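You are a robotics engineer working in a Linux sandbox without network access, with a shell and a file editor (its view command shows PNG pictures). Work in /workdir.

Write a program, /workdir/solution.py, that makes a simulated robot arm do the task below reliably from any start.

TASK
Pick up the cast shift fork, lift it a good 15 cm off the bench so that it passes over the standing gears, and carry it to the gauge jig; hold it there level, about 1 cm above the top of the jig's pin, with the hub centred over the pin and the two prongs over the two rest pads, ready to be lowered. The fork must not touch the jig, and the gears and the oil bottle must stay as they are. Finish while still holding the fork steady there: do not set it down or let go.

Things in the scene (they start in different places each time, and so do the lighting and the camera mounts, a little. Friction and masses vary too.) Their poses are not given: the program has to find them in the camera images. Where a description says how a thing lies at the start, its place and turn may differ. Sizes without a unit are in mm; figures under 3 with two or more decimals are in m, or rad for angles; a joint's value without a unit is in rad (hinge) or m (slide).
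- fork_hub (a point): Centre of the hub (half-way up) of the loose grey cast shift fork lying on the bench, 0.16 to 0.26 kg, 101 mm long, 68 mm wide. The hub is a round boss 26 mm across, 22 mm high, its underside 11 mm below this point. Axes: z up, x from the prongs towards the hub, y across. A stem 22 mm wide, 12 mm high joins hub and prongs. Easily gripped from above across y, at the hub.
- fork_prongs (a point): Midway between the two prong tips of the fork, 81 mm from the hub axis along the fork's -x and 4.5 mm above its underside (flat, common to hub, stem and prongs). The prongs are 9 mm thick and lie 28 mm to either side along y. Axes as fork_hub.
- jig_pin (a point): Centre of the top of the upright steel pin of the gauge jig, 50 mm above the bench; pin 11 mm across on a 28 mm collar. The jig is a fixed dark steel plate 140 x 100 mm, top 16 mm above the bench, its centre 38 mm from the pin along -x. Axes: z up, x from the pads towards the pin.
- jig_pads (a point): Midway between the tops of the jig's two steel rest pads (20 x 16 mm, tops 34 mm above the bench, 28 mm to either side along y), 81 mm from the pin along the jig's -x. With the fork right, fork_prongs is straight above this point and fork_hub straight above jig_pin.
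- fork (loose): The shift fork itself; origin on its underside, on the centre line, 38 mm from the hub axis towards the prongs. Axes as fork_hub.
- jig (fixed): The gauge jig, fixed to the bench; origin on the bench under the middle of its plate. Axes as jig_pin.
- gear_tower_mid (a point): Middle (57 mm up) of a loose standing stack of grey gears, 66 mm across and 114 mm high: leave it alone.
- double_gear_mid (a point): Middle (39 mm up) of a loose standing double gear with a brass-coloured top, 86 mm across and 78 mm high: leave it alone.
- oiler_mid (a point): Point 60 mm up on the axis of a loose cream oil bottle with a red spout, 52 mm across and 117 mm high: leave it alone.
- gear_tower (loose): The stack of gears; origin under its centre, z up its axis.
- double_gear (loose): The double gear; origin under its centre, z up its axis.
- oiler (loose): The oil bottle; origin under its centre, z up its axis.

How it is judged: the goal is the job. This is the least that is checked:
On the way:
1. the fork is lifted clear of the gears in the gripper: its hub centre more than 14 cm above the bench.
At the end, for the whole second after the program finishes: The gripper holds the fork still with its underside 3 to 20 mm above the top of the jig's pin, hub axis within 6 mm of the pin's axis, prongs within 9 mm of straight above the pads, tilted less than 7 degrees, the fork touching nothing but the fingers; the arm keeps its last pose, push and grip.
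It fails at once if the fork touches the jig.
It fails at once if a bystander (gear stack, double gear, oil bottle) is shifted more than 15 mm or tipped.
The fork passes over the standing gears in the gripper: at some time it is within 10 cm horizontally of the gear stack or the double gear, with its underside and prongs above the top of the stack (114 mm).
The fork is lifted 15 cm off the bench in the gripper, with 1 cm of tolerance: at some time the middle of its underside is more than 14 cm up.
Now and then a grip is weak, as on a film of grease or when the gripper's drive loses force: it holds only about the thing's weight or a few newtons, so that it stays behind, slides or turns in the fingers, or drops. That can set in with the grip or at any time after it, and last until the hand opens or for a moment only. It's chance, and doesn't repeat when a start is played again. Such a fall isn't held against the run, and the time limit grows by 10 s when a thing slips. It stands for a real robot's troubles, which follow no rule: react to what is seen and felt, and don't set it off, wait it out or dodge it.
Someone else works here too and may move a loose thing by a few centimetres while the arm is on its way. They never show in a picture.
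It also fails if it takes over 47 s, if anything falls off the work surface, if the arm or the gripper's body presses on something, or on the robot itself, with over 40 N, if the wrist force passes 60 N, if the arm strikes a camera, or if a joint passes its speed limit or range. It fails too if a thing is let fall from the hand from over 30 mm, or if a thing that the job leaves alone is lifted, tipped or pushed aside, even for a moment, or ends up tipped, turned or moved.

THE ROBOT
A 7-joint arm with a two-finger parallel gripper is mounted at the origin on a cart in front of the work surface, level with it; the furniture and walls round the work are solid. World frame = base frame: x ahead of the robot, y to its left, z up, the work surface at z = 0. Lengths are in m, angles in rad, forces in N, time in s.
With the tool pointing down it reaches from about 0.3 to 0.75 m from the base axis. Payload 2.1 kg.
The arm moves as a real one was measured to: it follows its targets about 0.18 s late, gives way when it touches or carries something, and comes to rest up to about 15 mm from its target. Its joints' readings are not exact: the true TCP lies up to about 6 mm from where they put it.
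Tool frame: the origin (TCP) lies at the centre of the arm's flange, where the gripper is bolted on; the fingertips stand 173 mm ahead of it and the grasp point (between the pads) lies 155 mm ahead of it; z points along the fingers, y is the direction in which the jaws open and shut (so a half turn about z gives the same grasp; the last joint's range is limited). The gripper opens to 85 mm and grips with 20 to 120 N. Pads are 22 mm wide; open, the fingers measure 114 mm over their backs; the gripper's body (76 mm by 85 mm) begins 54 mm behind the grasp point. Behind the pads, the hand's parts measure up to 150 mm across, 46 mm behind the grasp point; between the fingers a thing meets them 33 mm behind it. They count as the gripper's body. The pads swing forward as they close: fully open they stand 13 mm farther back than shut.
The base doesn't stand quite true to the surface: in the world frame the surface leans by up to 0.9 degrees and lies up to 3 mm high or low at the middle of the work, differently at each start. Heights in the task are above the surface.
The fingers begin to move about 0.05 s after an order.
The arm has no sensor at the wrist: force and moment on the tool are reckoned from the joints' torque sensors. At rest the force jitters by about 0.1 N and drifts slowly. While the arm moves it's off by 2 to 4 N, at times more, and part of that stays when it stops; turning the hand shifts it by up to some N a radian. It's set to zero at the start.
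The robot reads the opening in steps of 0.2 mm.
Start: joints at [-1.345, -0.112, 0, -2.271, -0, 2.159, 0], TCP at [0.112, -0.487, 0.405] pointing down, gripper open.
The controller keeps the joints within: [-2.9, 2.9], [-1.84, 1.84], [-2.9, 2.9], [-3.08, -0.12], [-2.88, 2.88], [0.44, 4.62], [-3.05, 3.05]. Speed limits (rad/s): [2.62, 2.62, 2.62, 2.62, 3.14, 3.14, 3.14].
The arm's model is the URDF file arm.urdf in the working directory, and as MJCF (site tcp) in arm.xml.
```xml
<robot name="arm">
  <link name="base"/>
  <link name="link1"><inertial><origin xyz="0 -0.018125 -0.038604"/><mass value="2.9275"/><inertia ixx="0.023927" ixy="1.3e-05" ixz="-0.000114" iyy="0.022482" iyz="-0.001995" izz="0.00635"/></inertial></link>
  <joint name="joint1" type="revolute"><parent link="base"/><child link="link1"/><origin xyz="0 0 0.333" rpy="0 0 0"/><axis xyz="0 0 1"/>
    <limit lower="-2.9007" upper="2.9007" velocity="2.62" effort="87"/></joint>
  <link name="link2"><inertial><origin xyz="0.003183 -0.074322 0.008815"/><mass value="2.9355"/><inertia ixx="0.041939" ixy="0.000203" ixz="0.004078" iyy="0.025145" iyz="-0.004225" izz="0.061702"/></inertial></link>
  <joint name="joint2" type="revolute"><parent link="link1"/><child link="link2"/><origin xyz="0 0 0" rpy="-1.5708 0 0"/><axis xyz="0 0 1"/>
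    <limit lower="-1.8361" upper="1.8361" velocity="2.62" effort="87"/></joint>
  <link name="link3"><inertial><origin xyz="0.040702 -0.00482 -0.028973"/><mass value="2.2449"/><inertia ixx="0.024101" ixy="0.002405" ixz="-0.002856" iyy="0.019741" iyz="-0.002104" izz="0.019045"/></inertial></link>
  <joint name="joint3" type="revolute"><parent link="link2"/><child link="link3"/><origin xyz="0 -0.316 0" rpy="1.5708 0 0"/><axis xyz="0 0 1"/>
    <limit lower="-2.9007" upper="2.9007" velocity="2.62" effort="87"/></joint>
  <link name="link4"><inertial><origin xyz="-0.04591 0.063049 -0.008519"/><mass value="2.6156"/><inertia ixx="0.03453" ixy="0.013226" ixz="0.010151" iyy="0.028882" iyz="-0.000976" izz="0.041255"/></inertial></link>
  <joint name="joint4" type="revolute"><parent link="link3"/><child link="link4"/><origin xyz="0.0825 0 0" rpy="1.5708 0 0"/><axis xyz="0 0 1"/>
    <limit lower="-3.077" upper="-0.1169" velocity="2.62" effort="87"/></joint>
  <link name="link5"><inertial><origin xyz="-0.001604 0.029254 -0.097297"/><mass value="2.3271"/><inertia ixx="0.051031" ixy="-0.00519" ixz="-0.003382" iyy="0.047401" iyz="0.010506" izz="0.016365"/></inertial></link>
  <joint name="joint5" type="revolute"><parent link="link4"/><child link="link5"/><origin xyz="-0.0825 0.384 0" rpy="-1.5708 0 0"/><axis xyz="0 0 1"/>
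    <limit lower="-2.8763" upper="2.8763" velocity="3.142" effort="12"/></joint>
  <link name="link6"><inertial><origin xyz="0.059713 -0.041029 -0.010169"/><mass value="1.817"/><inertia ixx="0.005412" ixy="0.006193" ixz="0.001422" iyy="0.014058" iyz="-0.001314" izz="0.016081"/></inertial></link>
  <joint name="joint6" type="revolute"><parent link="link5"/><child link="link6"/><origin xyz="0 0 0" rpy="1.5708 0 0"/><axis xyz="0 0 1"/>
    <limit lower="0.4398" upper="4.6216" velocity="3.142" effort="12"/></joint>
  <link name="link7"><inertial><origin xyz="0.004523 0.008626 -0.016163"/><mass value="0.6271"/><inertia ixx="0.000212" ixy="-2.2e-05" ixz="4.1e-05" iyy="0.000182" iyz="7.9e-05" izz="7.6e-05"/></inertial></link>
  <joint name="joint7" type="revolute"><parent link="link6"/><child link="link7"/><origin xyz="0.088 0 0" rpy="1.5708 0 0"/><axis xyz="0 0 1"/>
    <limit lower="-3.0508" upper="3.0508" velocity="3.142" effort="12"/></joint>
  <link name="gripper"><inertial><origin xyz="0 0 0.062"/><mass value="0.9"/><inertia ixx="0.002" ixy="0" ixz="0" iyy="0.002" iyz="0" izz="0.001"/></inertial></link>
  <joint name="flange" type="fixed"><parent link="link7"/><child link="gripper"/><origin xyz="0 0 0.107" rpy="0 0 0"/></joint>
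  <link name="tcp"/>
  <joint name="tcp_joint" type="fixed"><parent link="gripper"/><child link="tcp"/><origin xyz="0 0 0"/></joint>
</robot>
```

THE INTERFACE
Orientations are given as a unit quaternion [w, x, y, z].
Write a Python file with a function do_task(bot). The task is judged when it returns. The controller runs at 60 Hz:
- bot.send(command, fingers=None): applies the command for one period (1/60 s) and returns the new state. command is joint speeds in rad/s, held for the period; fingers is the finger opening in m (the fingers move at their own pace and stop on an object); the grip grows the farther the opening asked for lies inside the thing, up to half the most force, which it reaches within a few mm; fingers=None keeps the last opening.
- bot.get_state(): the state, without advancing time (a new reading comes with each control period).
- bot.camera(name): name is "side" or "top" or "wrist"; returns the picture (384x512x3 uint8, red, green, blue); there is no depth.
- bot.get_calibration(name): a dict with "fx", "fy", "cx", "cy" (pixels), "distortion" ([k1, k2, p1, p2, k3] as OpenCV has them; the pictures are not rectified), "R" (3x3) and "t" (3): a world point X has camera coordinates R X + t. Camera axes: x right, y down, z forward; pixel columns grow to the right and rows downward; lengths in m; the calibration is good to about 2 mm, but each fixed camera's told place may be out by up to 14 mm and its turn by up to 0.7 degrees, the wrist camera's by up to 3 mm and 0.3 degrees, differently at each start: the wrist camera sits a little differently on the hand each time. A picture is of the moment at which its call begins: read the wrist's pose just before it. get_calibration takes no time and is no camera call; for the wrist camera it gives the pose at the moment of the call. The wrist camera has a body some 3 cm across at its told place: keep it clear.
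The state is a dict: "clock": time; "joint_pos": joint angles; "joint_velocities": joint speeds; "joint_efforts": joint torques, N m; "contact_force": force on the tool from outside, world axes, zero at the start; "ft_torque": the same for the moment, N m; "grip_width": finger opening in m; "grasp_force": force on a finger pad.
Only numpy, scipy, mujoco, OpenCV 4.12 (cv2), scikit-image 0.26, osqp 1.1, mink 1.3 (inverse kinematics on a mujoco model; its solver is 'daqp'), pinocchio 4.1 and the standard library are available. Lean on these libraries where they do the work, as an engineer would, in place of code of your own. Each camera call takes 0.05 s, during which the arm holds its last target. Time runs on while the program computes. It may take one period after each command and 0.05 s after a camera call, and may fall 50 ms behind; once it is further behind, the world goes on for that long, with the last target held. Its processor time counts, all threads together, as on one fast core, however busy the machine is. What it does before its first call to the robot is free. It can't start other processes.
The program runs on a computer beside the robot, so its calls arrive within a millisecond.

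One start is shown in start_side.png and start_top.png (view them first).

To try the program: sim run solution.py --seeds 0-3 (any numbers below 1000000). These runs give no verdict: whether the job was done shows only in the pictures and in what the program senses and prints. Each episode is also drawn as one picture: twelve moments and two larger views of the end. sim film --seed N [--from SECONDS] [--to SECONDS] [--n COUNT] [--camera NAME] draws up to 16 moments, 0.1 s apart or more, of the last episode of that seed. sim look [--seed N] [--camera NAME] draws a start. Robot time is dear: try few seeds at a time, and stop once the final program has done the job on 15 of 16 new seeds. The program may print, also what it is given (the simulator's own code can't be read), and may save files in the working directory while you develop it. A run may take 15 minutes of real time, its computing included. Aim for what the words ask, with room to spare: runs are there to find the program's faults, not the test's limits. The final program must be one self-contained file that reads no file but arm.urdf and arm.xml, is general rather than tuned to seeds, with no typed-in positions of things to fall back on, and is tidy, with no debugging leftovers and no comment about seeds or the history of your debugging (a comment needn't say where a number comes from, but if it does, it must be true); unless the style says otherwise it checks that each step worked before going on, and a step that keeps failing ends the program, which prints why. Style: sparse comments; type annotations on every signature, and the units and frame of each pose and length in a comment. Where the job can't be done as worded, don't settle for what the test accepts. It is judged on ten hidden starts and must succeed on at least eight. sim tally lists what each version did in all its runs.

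View /workdir/start_side.png

View /workdir/start_top.png

```bash
cd /workdir; ls -la; cat arm.xml; sim --help; sim run --help; sim look --help; nproc
```

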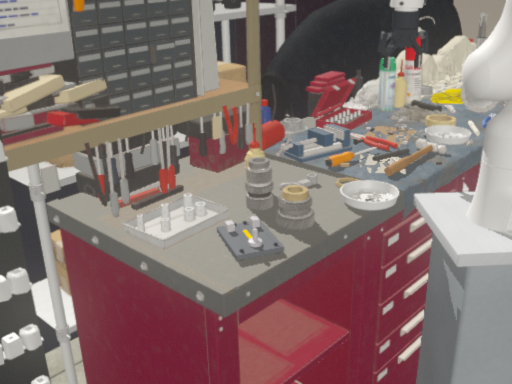

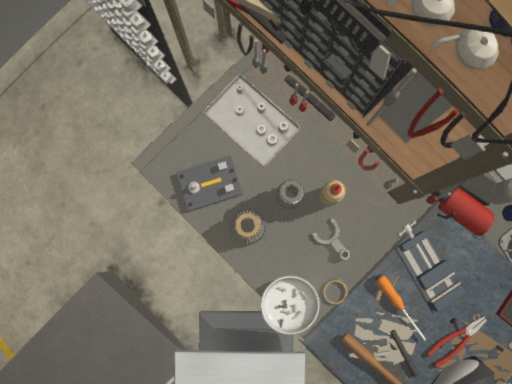

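```text
total 604
drwxr-xr-x  3 agent agent   4096 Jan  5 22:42 .
drwxr-xr-x 23 root  root    4096 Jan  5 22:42 ..
-rw-r--r--  1 agent agent   3543 Jan  1  1970 arm.urdf
-rw-r--r--  1 agent agent   2517 Jan  1  1970 arm.xml
drwxr-xr-x  2 agent agent   4096 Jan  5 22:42 pics
-rw-r--r--  1 agent agent 277992 Jan  1  1970 start_side.png
-rw-r--r--  1 agent agent 318224 Jan  1  1970 start_top.png
<mujoco model="arm">
  <compiler angle="radian" eulerseq="XYZ"/>
  <worldbody>
    <body name="link1" pos="0 0 0.333" euler="0 0 0">
      <joint name="joint1" axis="0 0 1" range="-2.9007 2.9007" armature="0.0803"/>
      <inertial pos="0 -0.018125 -0.038604" mass="2.9275" fullinertia="0.023927 0.022482 0.00635 1.3e-05 -0.000114 -0.001995"/>
      <body name="link2" pos="0 0 0" euler="-1.5708 0 0">
        <joint name="joint2" axis="0 0 1" range="-1.8361 1.8361" armature="0.0133"/>
        <inertial pos="0.003183 -0.074322 0.008815" mass="2.9355" fullinertia="0.041939 0.025145 0.061702 0.000203 0.004078 -0.004225"/>
        <body name="link3" pos="0 -0.316 0" euler="1.5708 0 0">
          <joint name="joint3" axis="0 0 1" range="-2.9007 2.9007" armature="0.0404"/>
          <inertial pos="0.040702 -0.00482 -0.028973" mass="2.2449" fullinertia="0.024101 0.019741 0.019045 0.002405 -0.002856 -0.002104"/>
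          <body name="link4" pos="0.0825 0 0" euler="1.5708 0 0">
            <joint name="joint4" axis="0 0 1" range="-3.077 -0.1169" armature="0.0903"/>
            <inertial pos="-0.04591 0.063049 -0.008519" mass="2.6156" fullinertia="0.03453 0.028882 0.041255 0.013226 0.010151 -0.000976"/>
            <body name="link5" pos="-0.0825 0.384 0" euler="-1.5708 0 0">
              <joint name="joint5" axis="0 0 1" range="-2.8763 2.8763" armature="0.109"/>
              <inertial pos="-0.001604 0.029254 -0.097297" mass="2.3271" fullinertia="0.051031 0.047401 0.016365 -0.00519 -0.003382 0.010506"/>
              <body name="link6" pos="0 0 0" euler="1.5708 0 0">
                <joint name="joint6" axis="0 0 1" range="0.4398 4.6216" armature="0.0854"/>
                <inertial pos="0.059713 -0.041029 -0.010169" mass="1.817" fullinertia="0.005412 0.014058 0.016081 0.006193 0.001422 -0.001314"/>
                <body name="link7" pos="0.088 0 0" euler="1.5708 0 0">
                  <joint name="joint7" axis="0 0 1" range="-3.0508 3.0508" armature="0.0305"/>
                  <inertial pos="0.004523 0.008626 -0.016163" mass="0.6271" fullinertia="0.000212 0.000182 7.6e-05 -2.2e-05 4.1e-05 7.9e-05"/>
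                  <body name="gripper" pos="0 0 0.107" euler="0 0 0">
                    <inertial pos="0 0 0.062" mass="0.9" diaginertia="0.002 0.002 0.001"/>
                    <site name="tcp" pos="0 0 0"/>
                  </body>
                </body>
              </body>
            </body>
          </body>
        </body>
      </body>
    </body>
  </worldbody>
</mujoco>usage: sim [-h] {run,look,film,tally} ...

positional arguments:
  {run,look,film,tally}

options:
  -h, --help            show this help message and exit
usage: sim run [-h] [--seeds SEEDS] [--film] program

positional arguments:
  program

options:
  -h, --help     show this help message and exit
  --seeds SEEDS
  --film
usage: sim look [-h] [--seed SEED] [--camera CAMERA]

options:
  -h, --help       show this help message and exit
  --seed SEED
  --camera CAMERA
4
```

```bash
cd /workdir; for s in 1 2 3 4 5 6; do sim look --seed $s --camera top; done; sim look --seed 1 --camera wrist; ls pics; sim tally
```

```text
picture: /workdir/pics/look_1.png
picture: /workdir/pics/look_2.png
picture: /workdir/pics/look_3.png
picture: /workdir/pics/look_4.png
picture: /workdir/pics/look_5.png
picture: /workdir/pics/look_6.png
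picture: /workdir/pics/look_7.png
look_1.png
look_2.png
look_3.png
look_4.png
look_5.png
look_6.png
look_7.png
no runs yet
```

```bash
cd /workdir; python3 -c "
import cv2,numpy as np
I=[cv2.imread(f'pics/look_{i}.png') for i in range(1,8)]
print([i.shape for i in I])
I=[cv2.resize(i,(512,384)) for i in I]
cv2.imwrite('m.png',np.vstack([np.hstack(I[:3]),np.hstack(I[3:6])]))"
```

View /workdir/m.png

View /workdir/pics/look_7.png

```text
[(384, 512, 3), (384, 512, 3), (384, 512, 3), (384, 512, 3), (384, 512, 3), (384, 512, 3), (384, 512, 3)]
```

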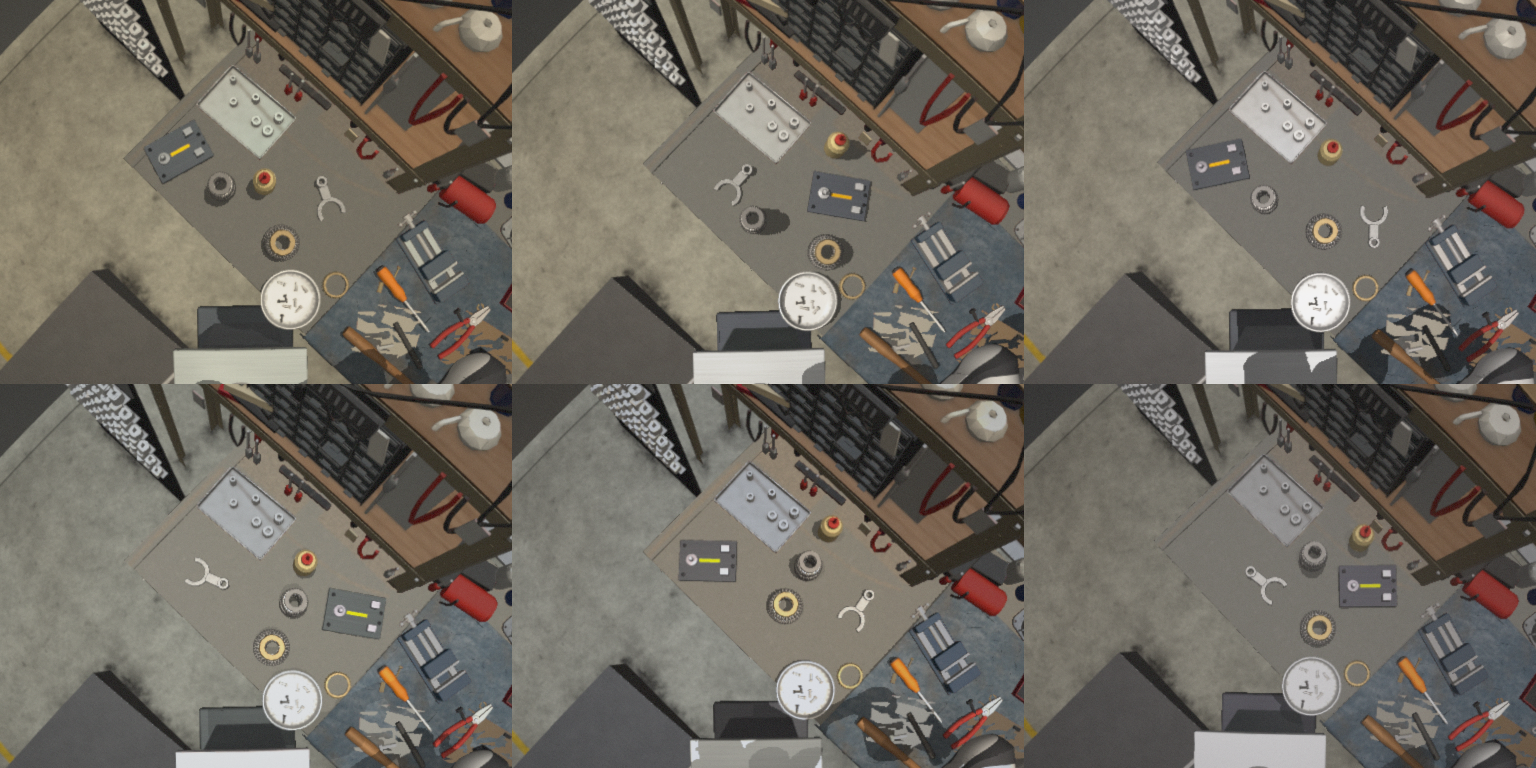

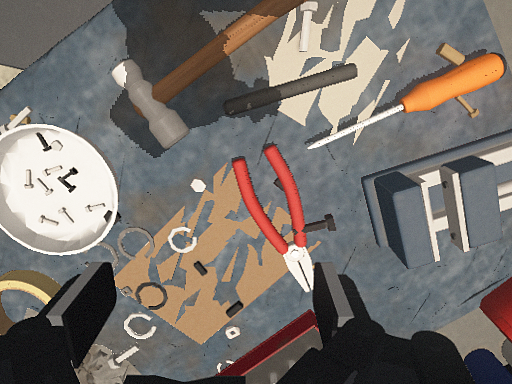

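```bash
cd /workdir; mkdir -p d; cat > probe.py <<'E'
import numpy as np, pickle, time
def do_task(bot):
    np.set_printoptions(precision=4,suppress=True)
    o={'s':bot.get_state()}
    print(o['s'])
    for n in ('top','side','wrist'):
        c=bot.get_calibration(n); o[n]=(c,bot.camera(n)); print(n,c,-np.array(c['R']).T@np.array(c['t']))
    pickle.dump(o,open('d/probe.pk','wb'))
E
sim run probe.py --seeds 1; ls d; python3 -c "
import pickle,numpy as np,mujoco
np.set_printoptions(precision=4,suppress=True)
o=pickle.load(open('d/probe.pk','rb'))
m=mujoco.MjModel.from_xml_path('arm.xml');d=mujoco.MjData(m);d.qpos[:]=o['s']['joint_pos'];mujoco.mj_forward(m,d)
p=d.site_xpos[0];R=d.site_xmat[0].reshape(3,3);print(p,R)
c=o['wrist'][0];Rc=np.array(c['R']);pc=-Rc.T@c['t'];print(R.T@(pc-p),R.T@Rc.T)
"
for s in 2 4 5 6; do sim look --seed $s --camera side; done
```

```text
seed 1: ran (1.45 s)
  peaks (forces smoothed over 0.04 s; joint_speed as a share of its limit): {'wrist_N': 0.08, 'joint_speed': 0.0}
  printed:
    {'clock': 0.0, 'joint_pos': array([-1.345 , -0.1129,  0.    , -2.2703,  0.    ,  2.1591, -0.    ]), 'joint_velocities': array([-0.0007, -0.0002,  0.0007, -0.0001,  0.0002,  0.0004,  0.0021]), 'joint_efforts': array([  0.3285, -26.4581,   0.2779,  22.7043,   0.6784,   2.3305,
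             0.1544]), 'contact_force': array([0., 0., 0.]), 'ft_torque': array([ 0.0022, -0.0051,  0.0015]), 'grasp_force': 0.0, 'grip_width': 0.08537600000000001}
    top {'fx': 578.2234986065599, 'fy': 578.2234986065599, 'cx': 257.53519929044324, 'cy': 192.80472629291802, 'distortion': array([-0.2716,  0.    ,  0.    ,  0.    ,  0.    ]), 'R': array([[-0.019 , -0.9998,  0.0007],
           [-0.997 ,  0.0188, -0.0754],
           [ 0.0754, -0.0022, -0.9972]]), 't': array([-0.0224,  0.5108,  1.3316])} [ 0.4084 -0.0291  1.3664]
    side {'fx': 593.1707746880228, 'fy': 593.1707746880228, 'cx': 250.1921784003938, 'cy': 194.34645229120832, 'distortion': array([-0.0808,  0.    ,  0.    ,  0.    ,  0.    ]), 'R': array([[-0.998 ,  0.062 ,  0.0077],
           [ 0.0168,  0.3849, -0.9228],
           [-0.0602, -0.9209, -0.3852]]), 't': array([0.524 , 0.0657, 1.3516])} [0.6032 1.1869 0.5773]
    wrist {'fx': 350.27965737165766, 'fy': 350.27965737165766, 'cx': 255.99152099068576, 'cy': 190.4531075006876, 'distortion': array([-0.043,  0.   ,  0.   ,  0.   ,  0.   ]), 'R': array([[ 0.9748,  0.2232, -0.0004],
           [ 0.2113, -0.9223,  0.3237],
           [ 0.0718, -0.3156, -0.9462]]), 't': array([-0.0159, -0.5166,  0.2191])} [ 0.1089 -0.4037  0.3745]
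1 run
probe.pk
[ 0.112  -0.4873  0.4056] [[ 0.2239 -0.9746  0.0004]
 [-0.9746 -0.2239 -0.0017]
 [ 0.0017 -0.     -1.    ]]
[-0.0822 -0.0157  0.0309] [[ 0.0007  0.9467  0.3221]
 [-1.      0.0005  0.0007]
 [ 0.0005 -0.3221  0.9467]]
picture: /workdir/pics/look_8.png
picture: /workdir/pics/look_9.png
picture: /workdir/pics/look_10.png
picture: /workdir/pics/look_11.png
```

```bash
cd /workdir; python3 -c "
import cv2,numpy as np,pickle
I=[cv2.resize(cv2.imread(f'pics/look_{i}.png'),None,fx=1.5,fy=1.5) for i in range(8,12)]
cv2.imwrite('m.png',np.vstack([np.hstack(I[:2]),np.hstack(I[2:])]))
o=pickle.load(open('d/probe.pk','rb'));c,im=o['top']
xs=np.arange(1.0,0.1,-.001);ys=np.arange(.5,-.6,-.001)
X,Y=np.meshgrid(xs,ys,indexing='ij');P=np.stack([X,Y,0*X],-1)@c['R'].T+c['t']
n=P[...,:2]/P[...,2:];n=n*(1+c['distortion'][0]*(n**2).sum(-1,keepdims=True))
r=cv2.remap(im,(n[...,0]*c['fx']+c['cx']).astype('f4'),(n[...,1]*c['fy']+c['cy']).astype('f4'),cv2.INTER_CUBIC)[...,::-1].copy()
r[::100]=0;r[:,::100]=0
cv2.imwrite('m2.png',r)
"
```

View /workdir/m.png

View /workdir/m2.png

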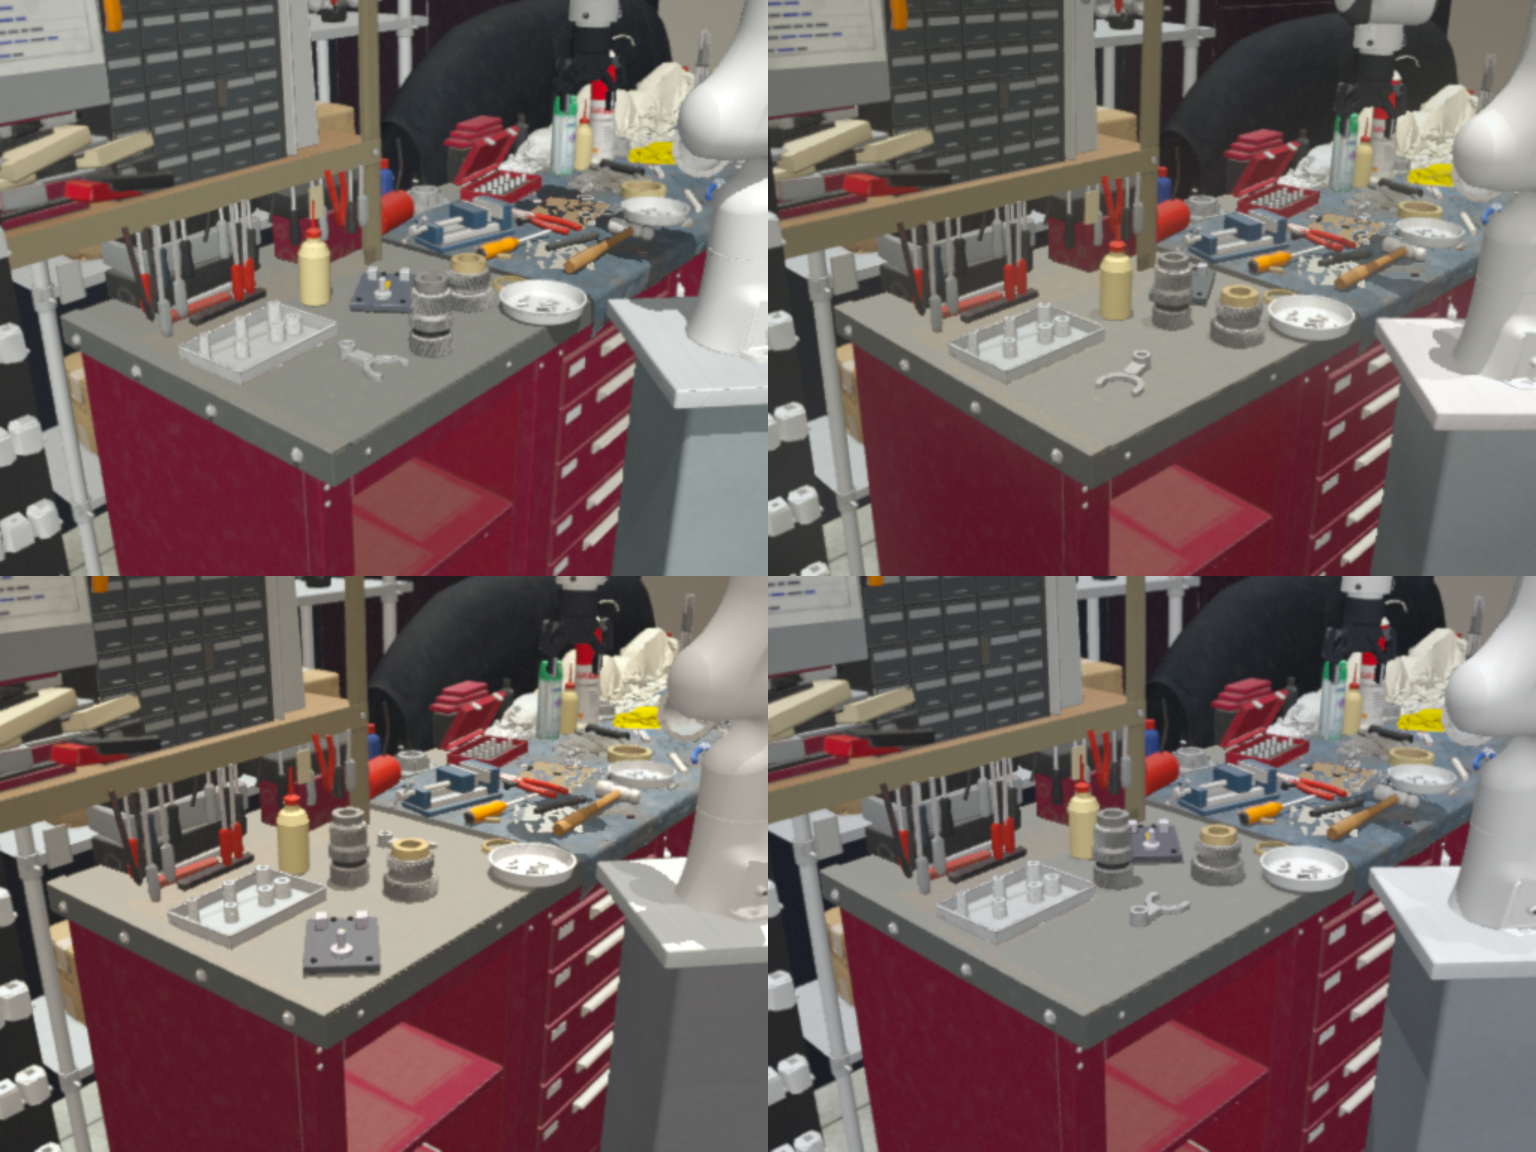

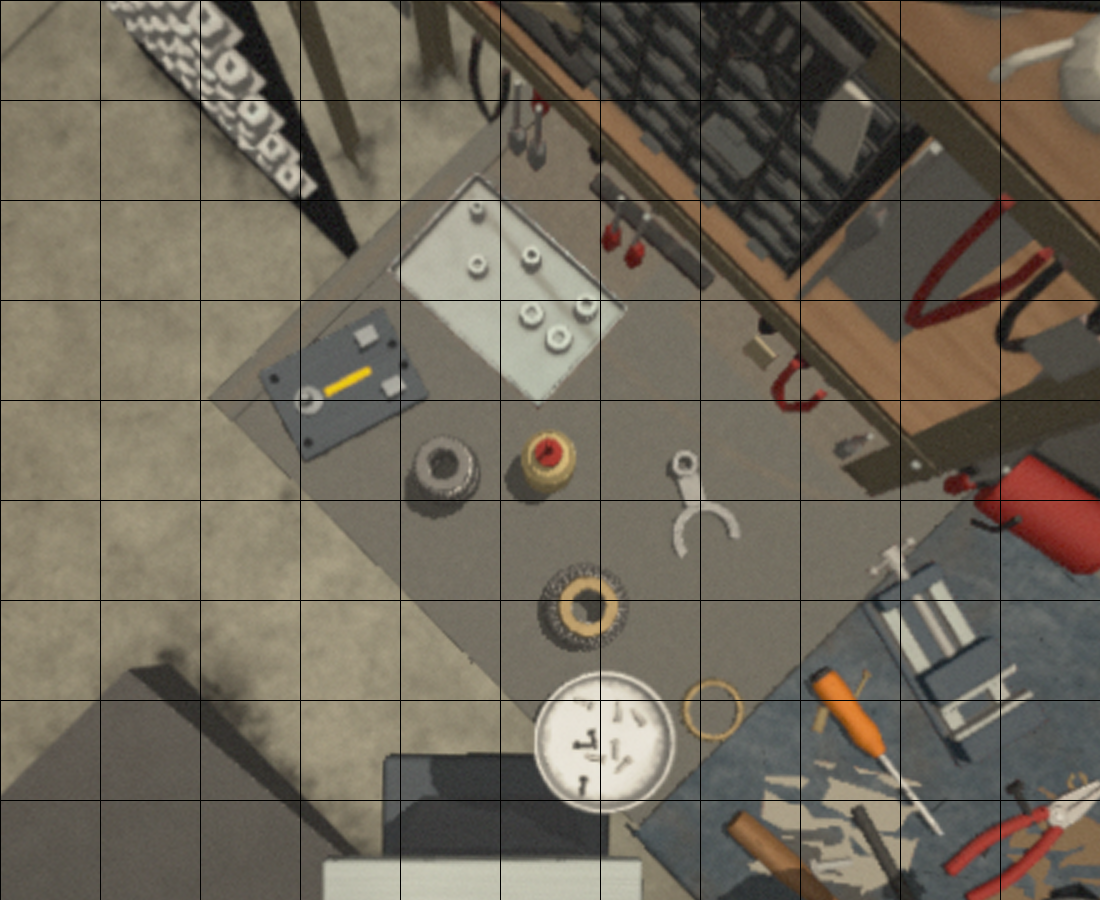

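```bash
cd /workdir; for s in 1 2 3 4 5 6; do cp pics/look_$s.png d/top_$s.png; done
for s in $(seq 7 30); do f=$(sim look --seed $s --camera top | cut -d' ' -f2); cp $f d/top_$s.png; done
cat > probe.py <<'E'
import numpy as np, pickle, mujoco
from scipy.spatial.transform import Rotation as Ro
m=mujoco.MjModel.from_xml_path('arm.xml');d=mujoco.MjData(m)
def fk(q):
    d.qpos[:]=q;mujoco.mj_kinematics(m,d);mujoco.mj_comPos(m,d);return d.site_xpos[0].copy(),d.site_xmat[0].reshape(3,3).copy()
def down(a): return np.array([[np.cos(a),np.sin(a),0],[np.sin(a),-np.cos(a),0],[0,0,-1]])
def ik(p,R,q):
    q=q.copy()
    for _ in range(3):
        a,B=fk(q);J=np.zeros((6,7));mujoco.mj_jacSite(m,d,J[:3],J[3:],0);J[:,2]=0
        q+=np.linalg.pinv(J)@np.r_[p-a,Ro.from_matrix(R@B.T).as_rotvec()]
    return q
def do_task(bot):
    np.set_printoptions(precision=4,suppress=True)
    s=bot.get_state();q=s['joint_pos'].copy();p,R=fk(q);cur=np.r_[p,np.arctan2(R[1,0],R[0,0])]
    L=[];V=[]
    W=[((.42,-.15,.40,.3),2.5),((.52,-.18,.30,.3),1.2),((.51,-.19,.23,.3),1),((.51,-.19,.23,1.6),1.3),((.50,-.18,.23,-1.2),2),((.48,-.15,.36,-1.2),1),((.48,-.03,.36,-1.5),1),((.55,.05,.36,1.9),2.6),((.59,.18,.34,2.),1),((.6,.18,.26,2.),1),((.62,.17,.28,.6),1.3)]
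    for g,T in W:
        g=np.array(g);n=int(T*60)
        for i in range(1,n+46):
            u=min(1,i/n);u=u**3*(10-15*u+6*u*u);x=cur+(g-cur)*u
            qn=ik(x[:3],down(x[3]),q);s=bot.send((qn-q)*60,.055);q=qn;L.append((q,s))
        cur=g;p,R=fk(s['joint_pos']);c=bot.get_calibration('wrist')
        print((p-g[:3])*1e3,Ro.from_matrix(R@down(g[3]).T).as_rotvec(),s['joint_pos']-q,R.T@(-c['R'].T@c['t']-p),s['contact_force'])
        V.append((c,bot.camera('wrist'),p,R))
    pickle.dump((L,V),open('d/views.pk','wb'))
E
sim run probe.py --seeds 1; python3 -c "
import cv2,numpy as np,pickle
L,V=pickle.load(open('d/views.pk','rb'));I=[v[1][...,::-1] for v in V];I+=[I[0]*0]
cv2.imwrite('m.png',np.vstack([np.hstack(I[i:i+3]) for i in (0,3,6,9)]))
I=[cv2.imread(f'd/top_{s}.png')[80:320,120:420] for s in range(1,31)]
cv2.imwrite('m2.png',np.vstack([np.hstack(I[i:i+6]) for i in range(0,30,6)]))
"
```

View /workdir/m.png

View /workdir/m2.png

```text
seed 1: ran (26.0 s)
  peaks (forces smoothed over 0.04 s; joint_speed as a share of its limit): {'wrist_N': 1.4, 'joint_speed': 0.59}
  printed:
    [-6.7642  4.0211  0.2595] [-0.0046  0.0019 -0.0259] [-0.0139 -0.0242  0.0173 -0.0228  0.     -0.0016  0.0286] [-0.0822 -0.0157  0.0309] [ 0.0264  7.0078 -0.4715]
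    [-5.6967  3.2927  0.6275] [ 0.0029  0.0002 -0.0167] [-0.0141 -0.0175  0.0164 -0.0226  0.      0.004   0.0188] [-0.0822 -0.0157  0.0309] [1.0609 6.1616 0.8566]
    [2.5535 4.0873 1.4915] [ 0.0033  0.0083 -0.0236] [ 0.0074 -0.0005  0.0013  0.0072  0.     -0.0166  0.0322] [-0.0822 -0.0157  0.0309] [2.1305 6.9012 0.4545]
    [2.5531 4.0867 1.4918] [ 0.0033  0.0083 -0.0238] [ 0.0074 -0.0005  0.0013  0.0072  0.     -0.0166  0.0324] [-0.0822 -0.0157  0.0309] [-4.0963  7.4522  0.9059]
    [ 4.7959 -4.1177 -2.6539] [0.0046 0.0125 0.014 ] [-0.0038  0.0197 -0.0004  0.0263  0.     -0.0199 -0.0182] [-0.0822 -0.0157  0.0309] [ 1.4599 -0.0341 -0.6839]
    [ 2.9334 -3.2198  0.9023] [0.     0.     0.0136] [-0.004   0.0092 -0.0003  0.0137  0.     -0.0045 -0.018 ] [-0.0822 -0.0157  0.0309] [1.7164 1.481  0.8754]
    [ 6.8043 -0.0289 -1.6122] [0.0002 0.0128 0.0157] [-0.0072  0.024   0.008   0.0263  0.     -0.0151 -0.0149] [-0.0822 -0.0157  0.0309] [-0.0973 -0.9164 -0.2069]
    [-7.3727 -0.7899  0.2577] [ 0.0017 -0.011  -0.0273] [-0.0081 -0.0228  0.008  -0.0318  0.      0.0202  0.0271] [-0.0822 -0.0157  0.0309] [-4.9928  5.7992  0.0323]
    [-6.5366 -1.8508  0.1196] [ 0.0043 -0.0082  0.0134] [-0.0058 -0.0208  0.0063 -0.0325  0.      0.0208 -0.0132] [-0.0822 -0.0157  0.0309] [-4.8449  5.5896 -0.3159]
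    [-6.2076 -0.6854  0.457 ] [-0.001   0.0081  0.0102] [-0.0012 -0.0155  0.0031 -0.0219  0.     -0.0017 -0.0085] [-0.0822 -0.0157  0.0309] [-4.9475  5.9586  0.4717]
    [-7.5536 -0.8983  2.0007] [ 0.0018 -0.0098  0.0165] [ 0.0037 -0.0249 -0.002  -0.0369  0.      0.0219 -0.0146] [-0.0822 -0.0157  0.0309] [-0.5267  7.8148 -0.1135]
seed 1 drawn, picture: /workdir/pics/film_2_1.png
1 run
```

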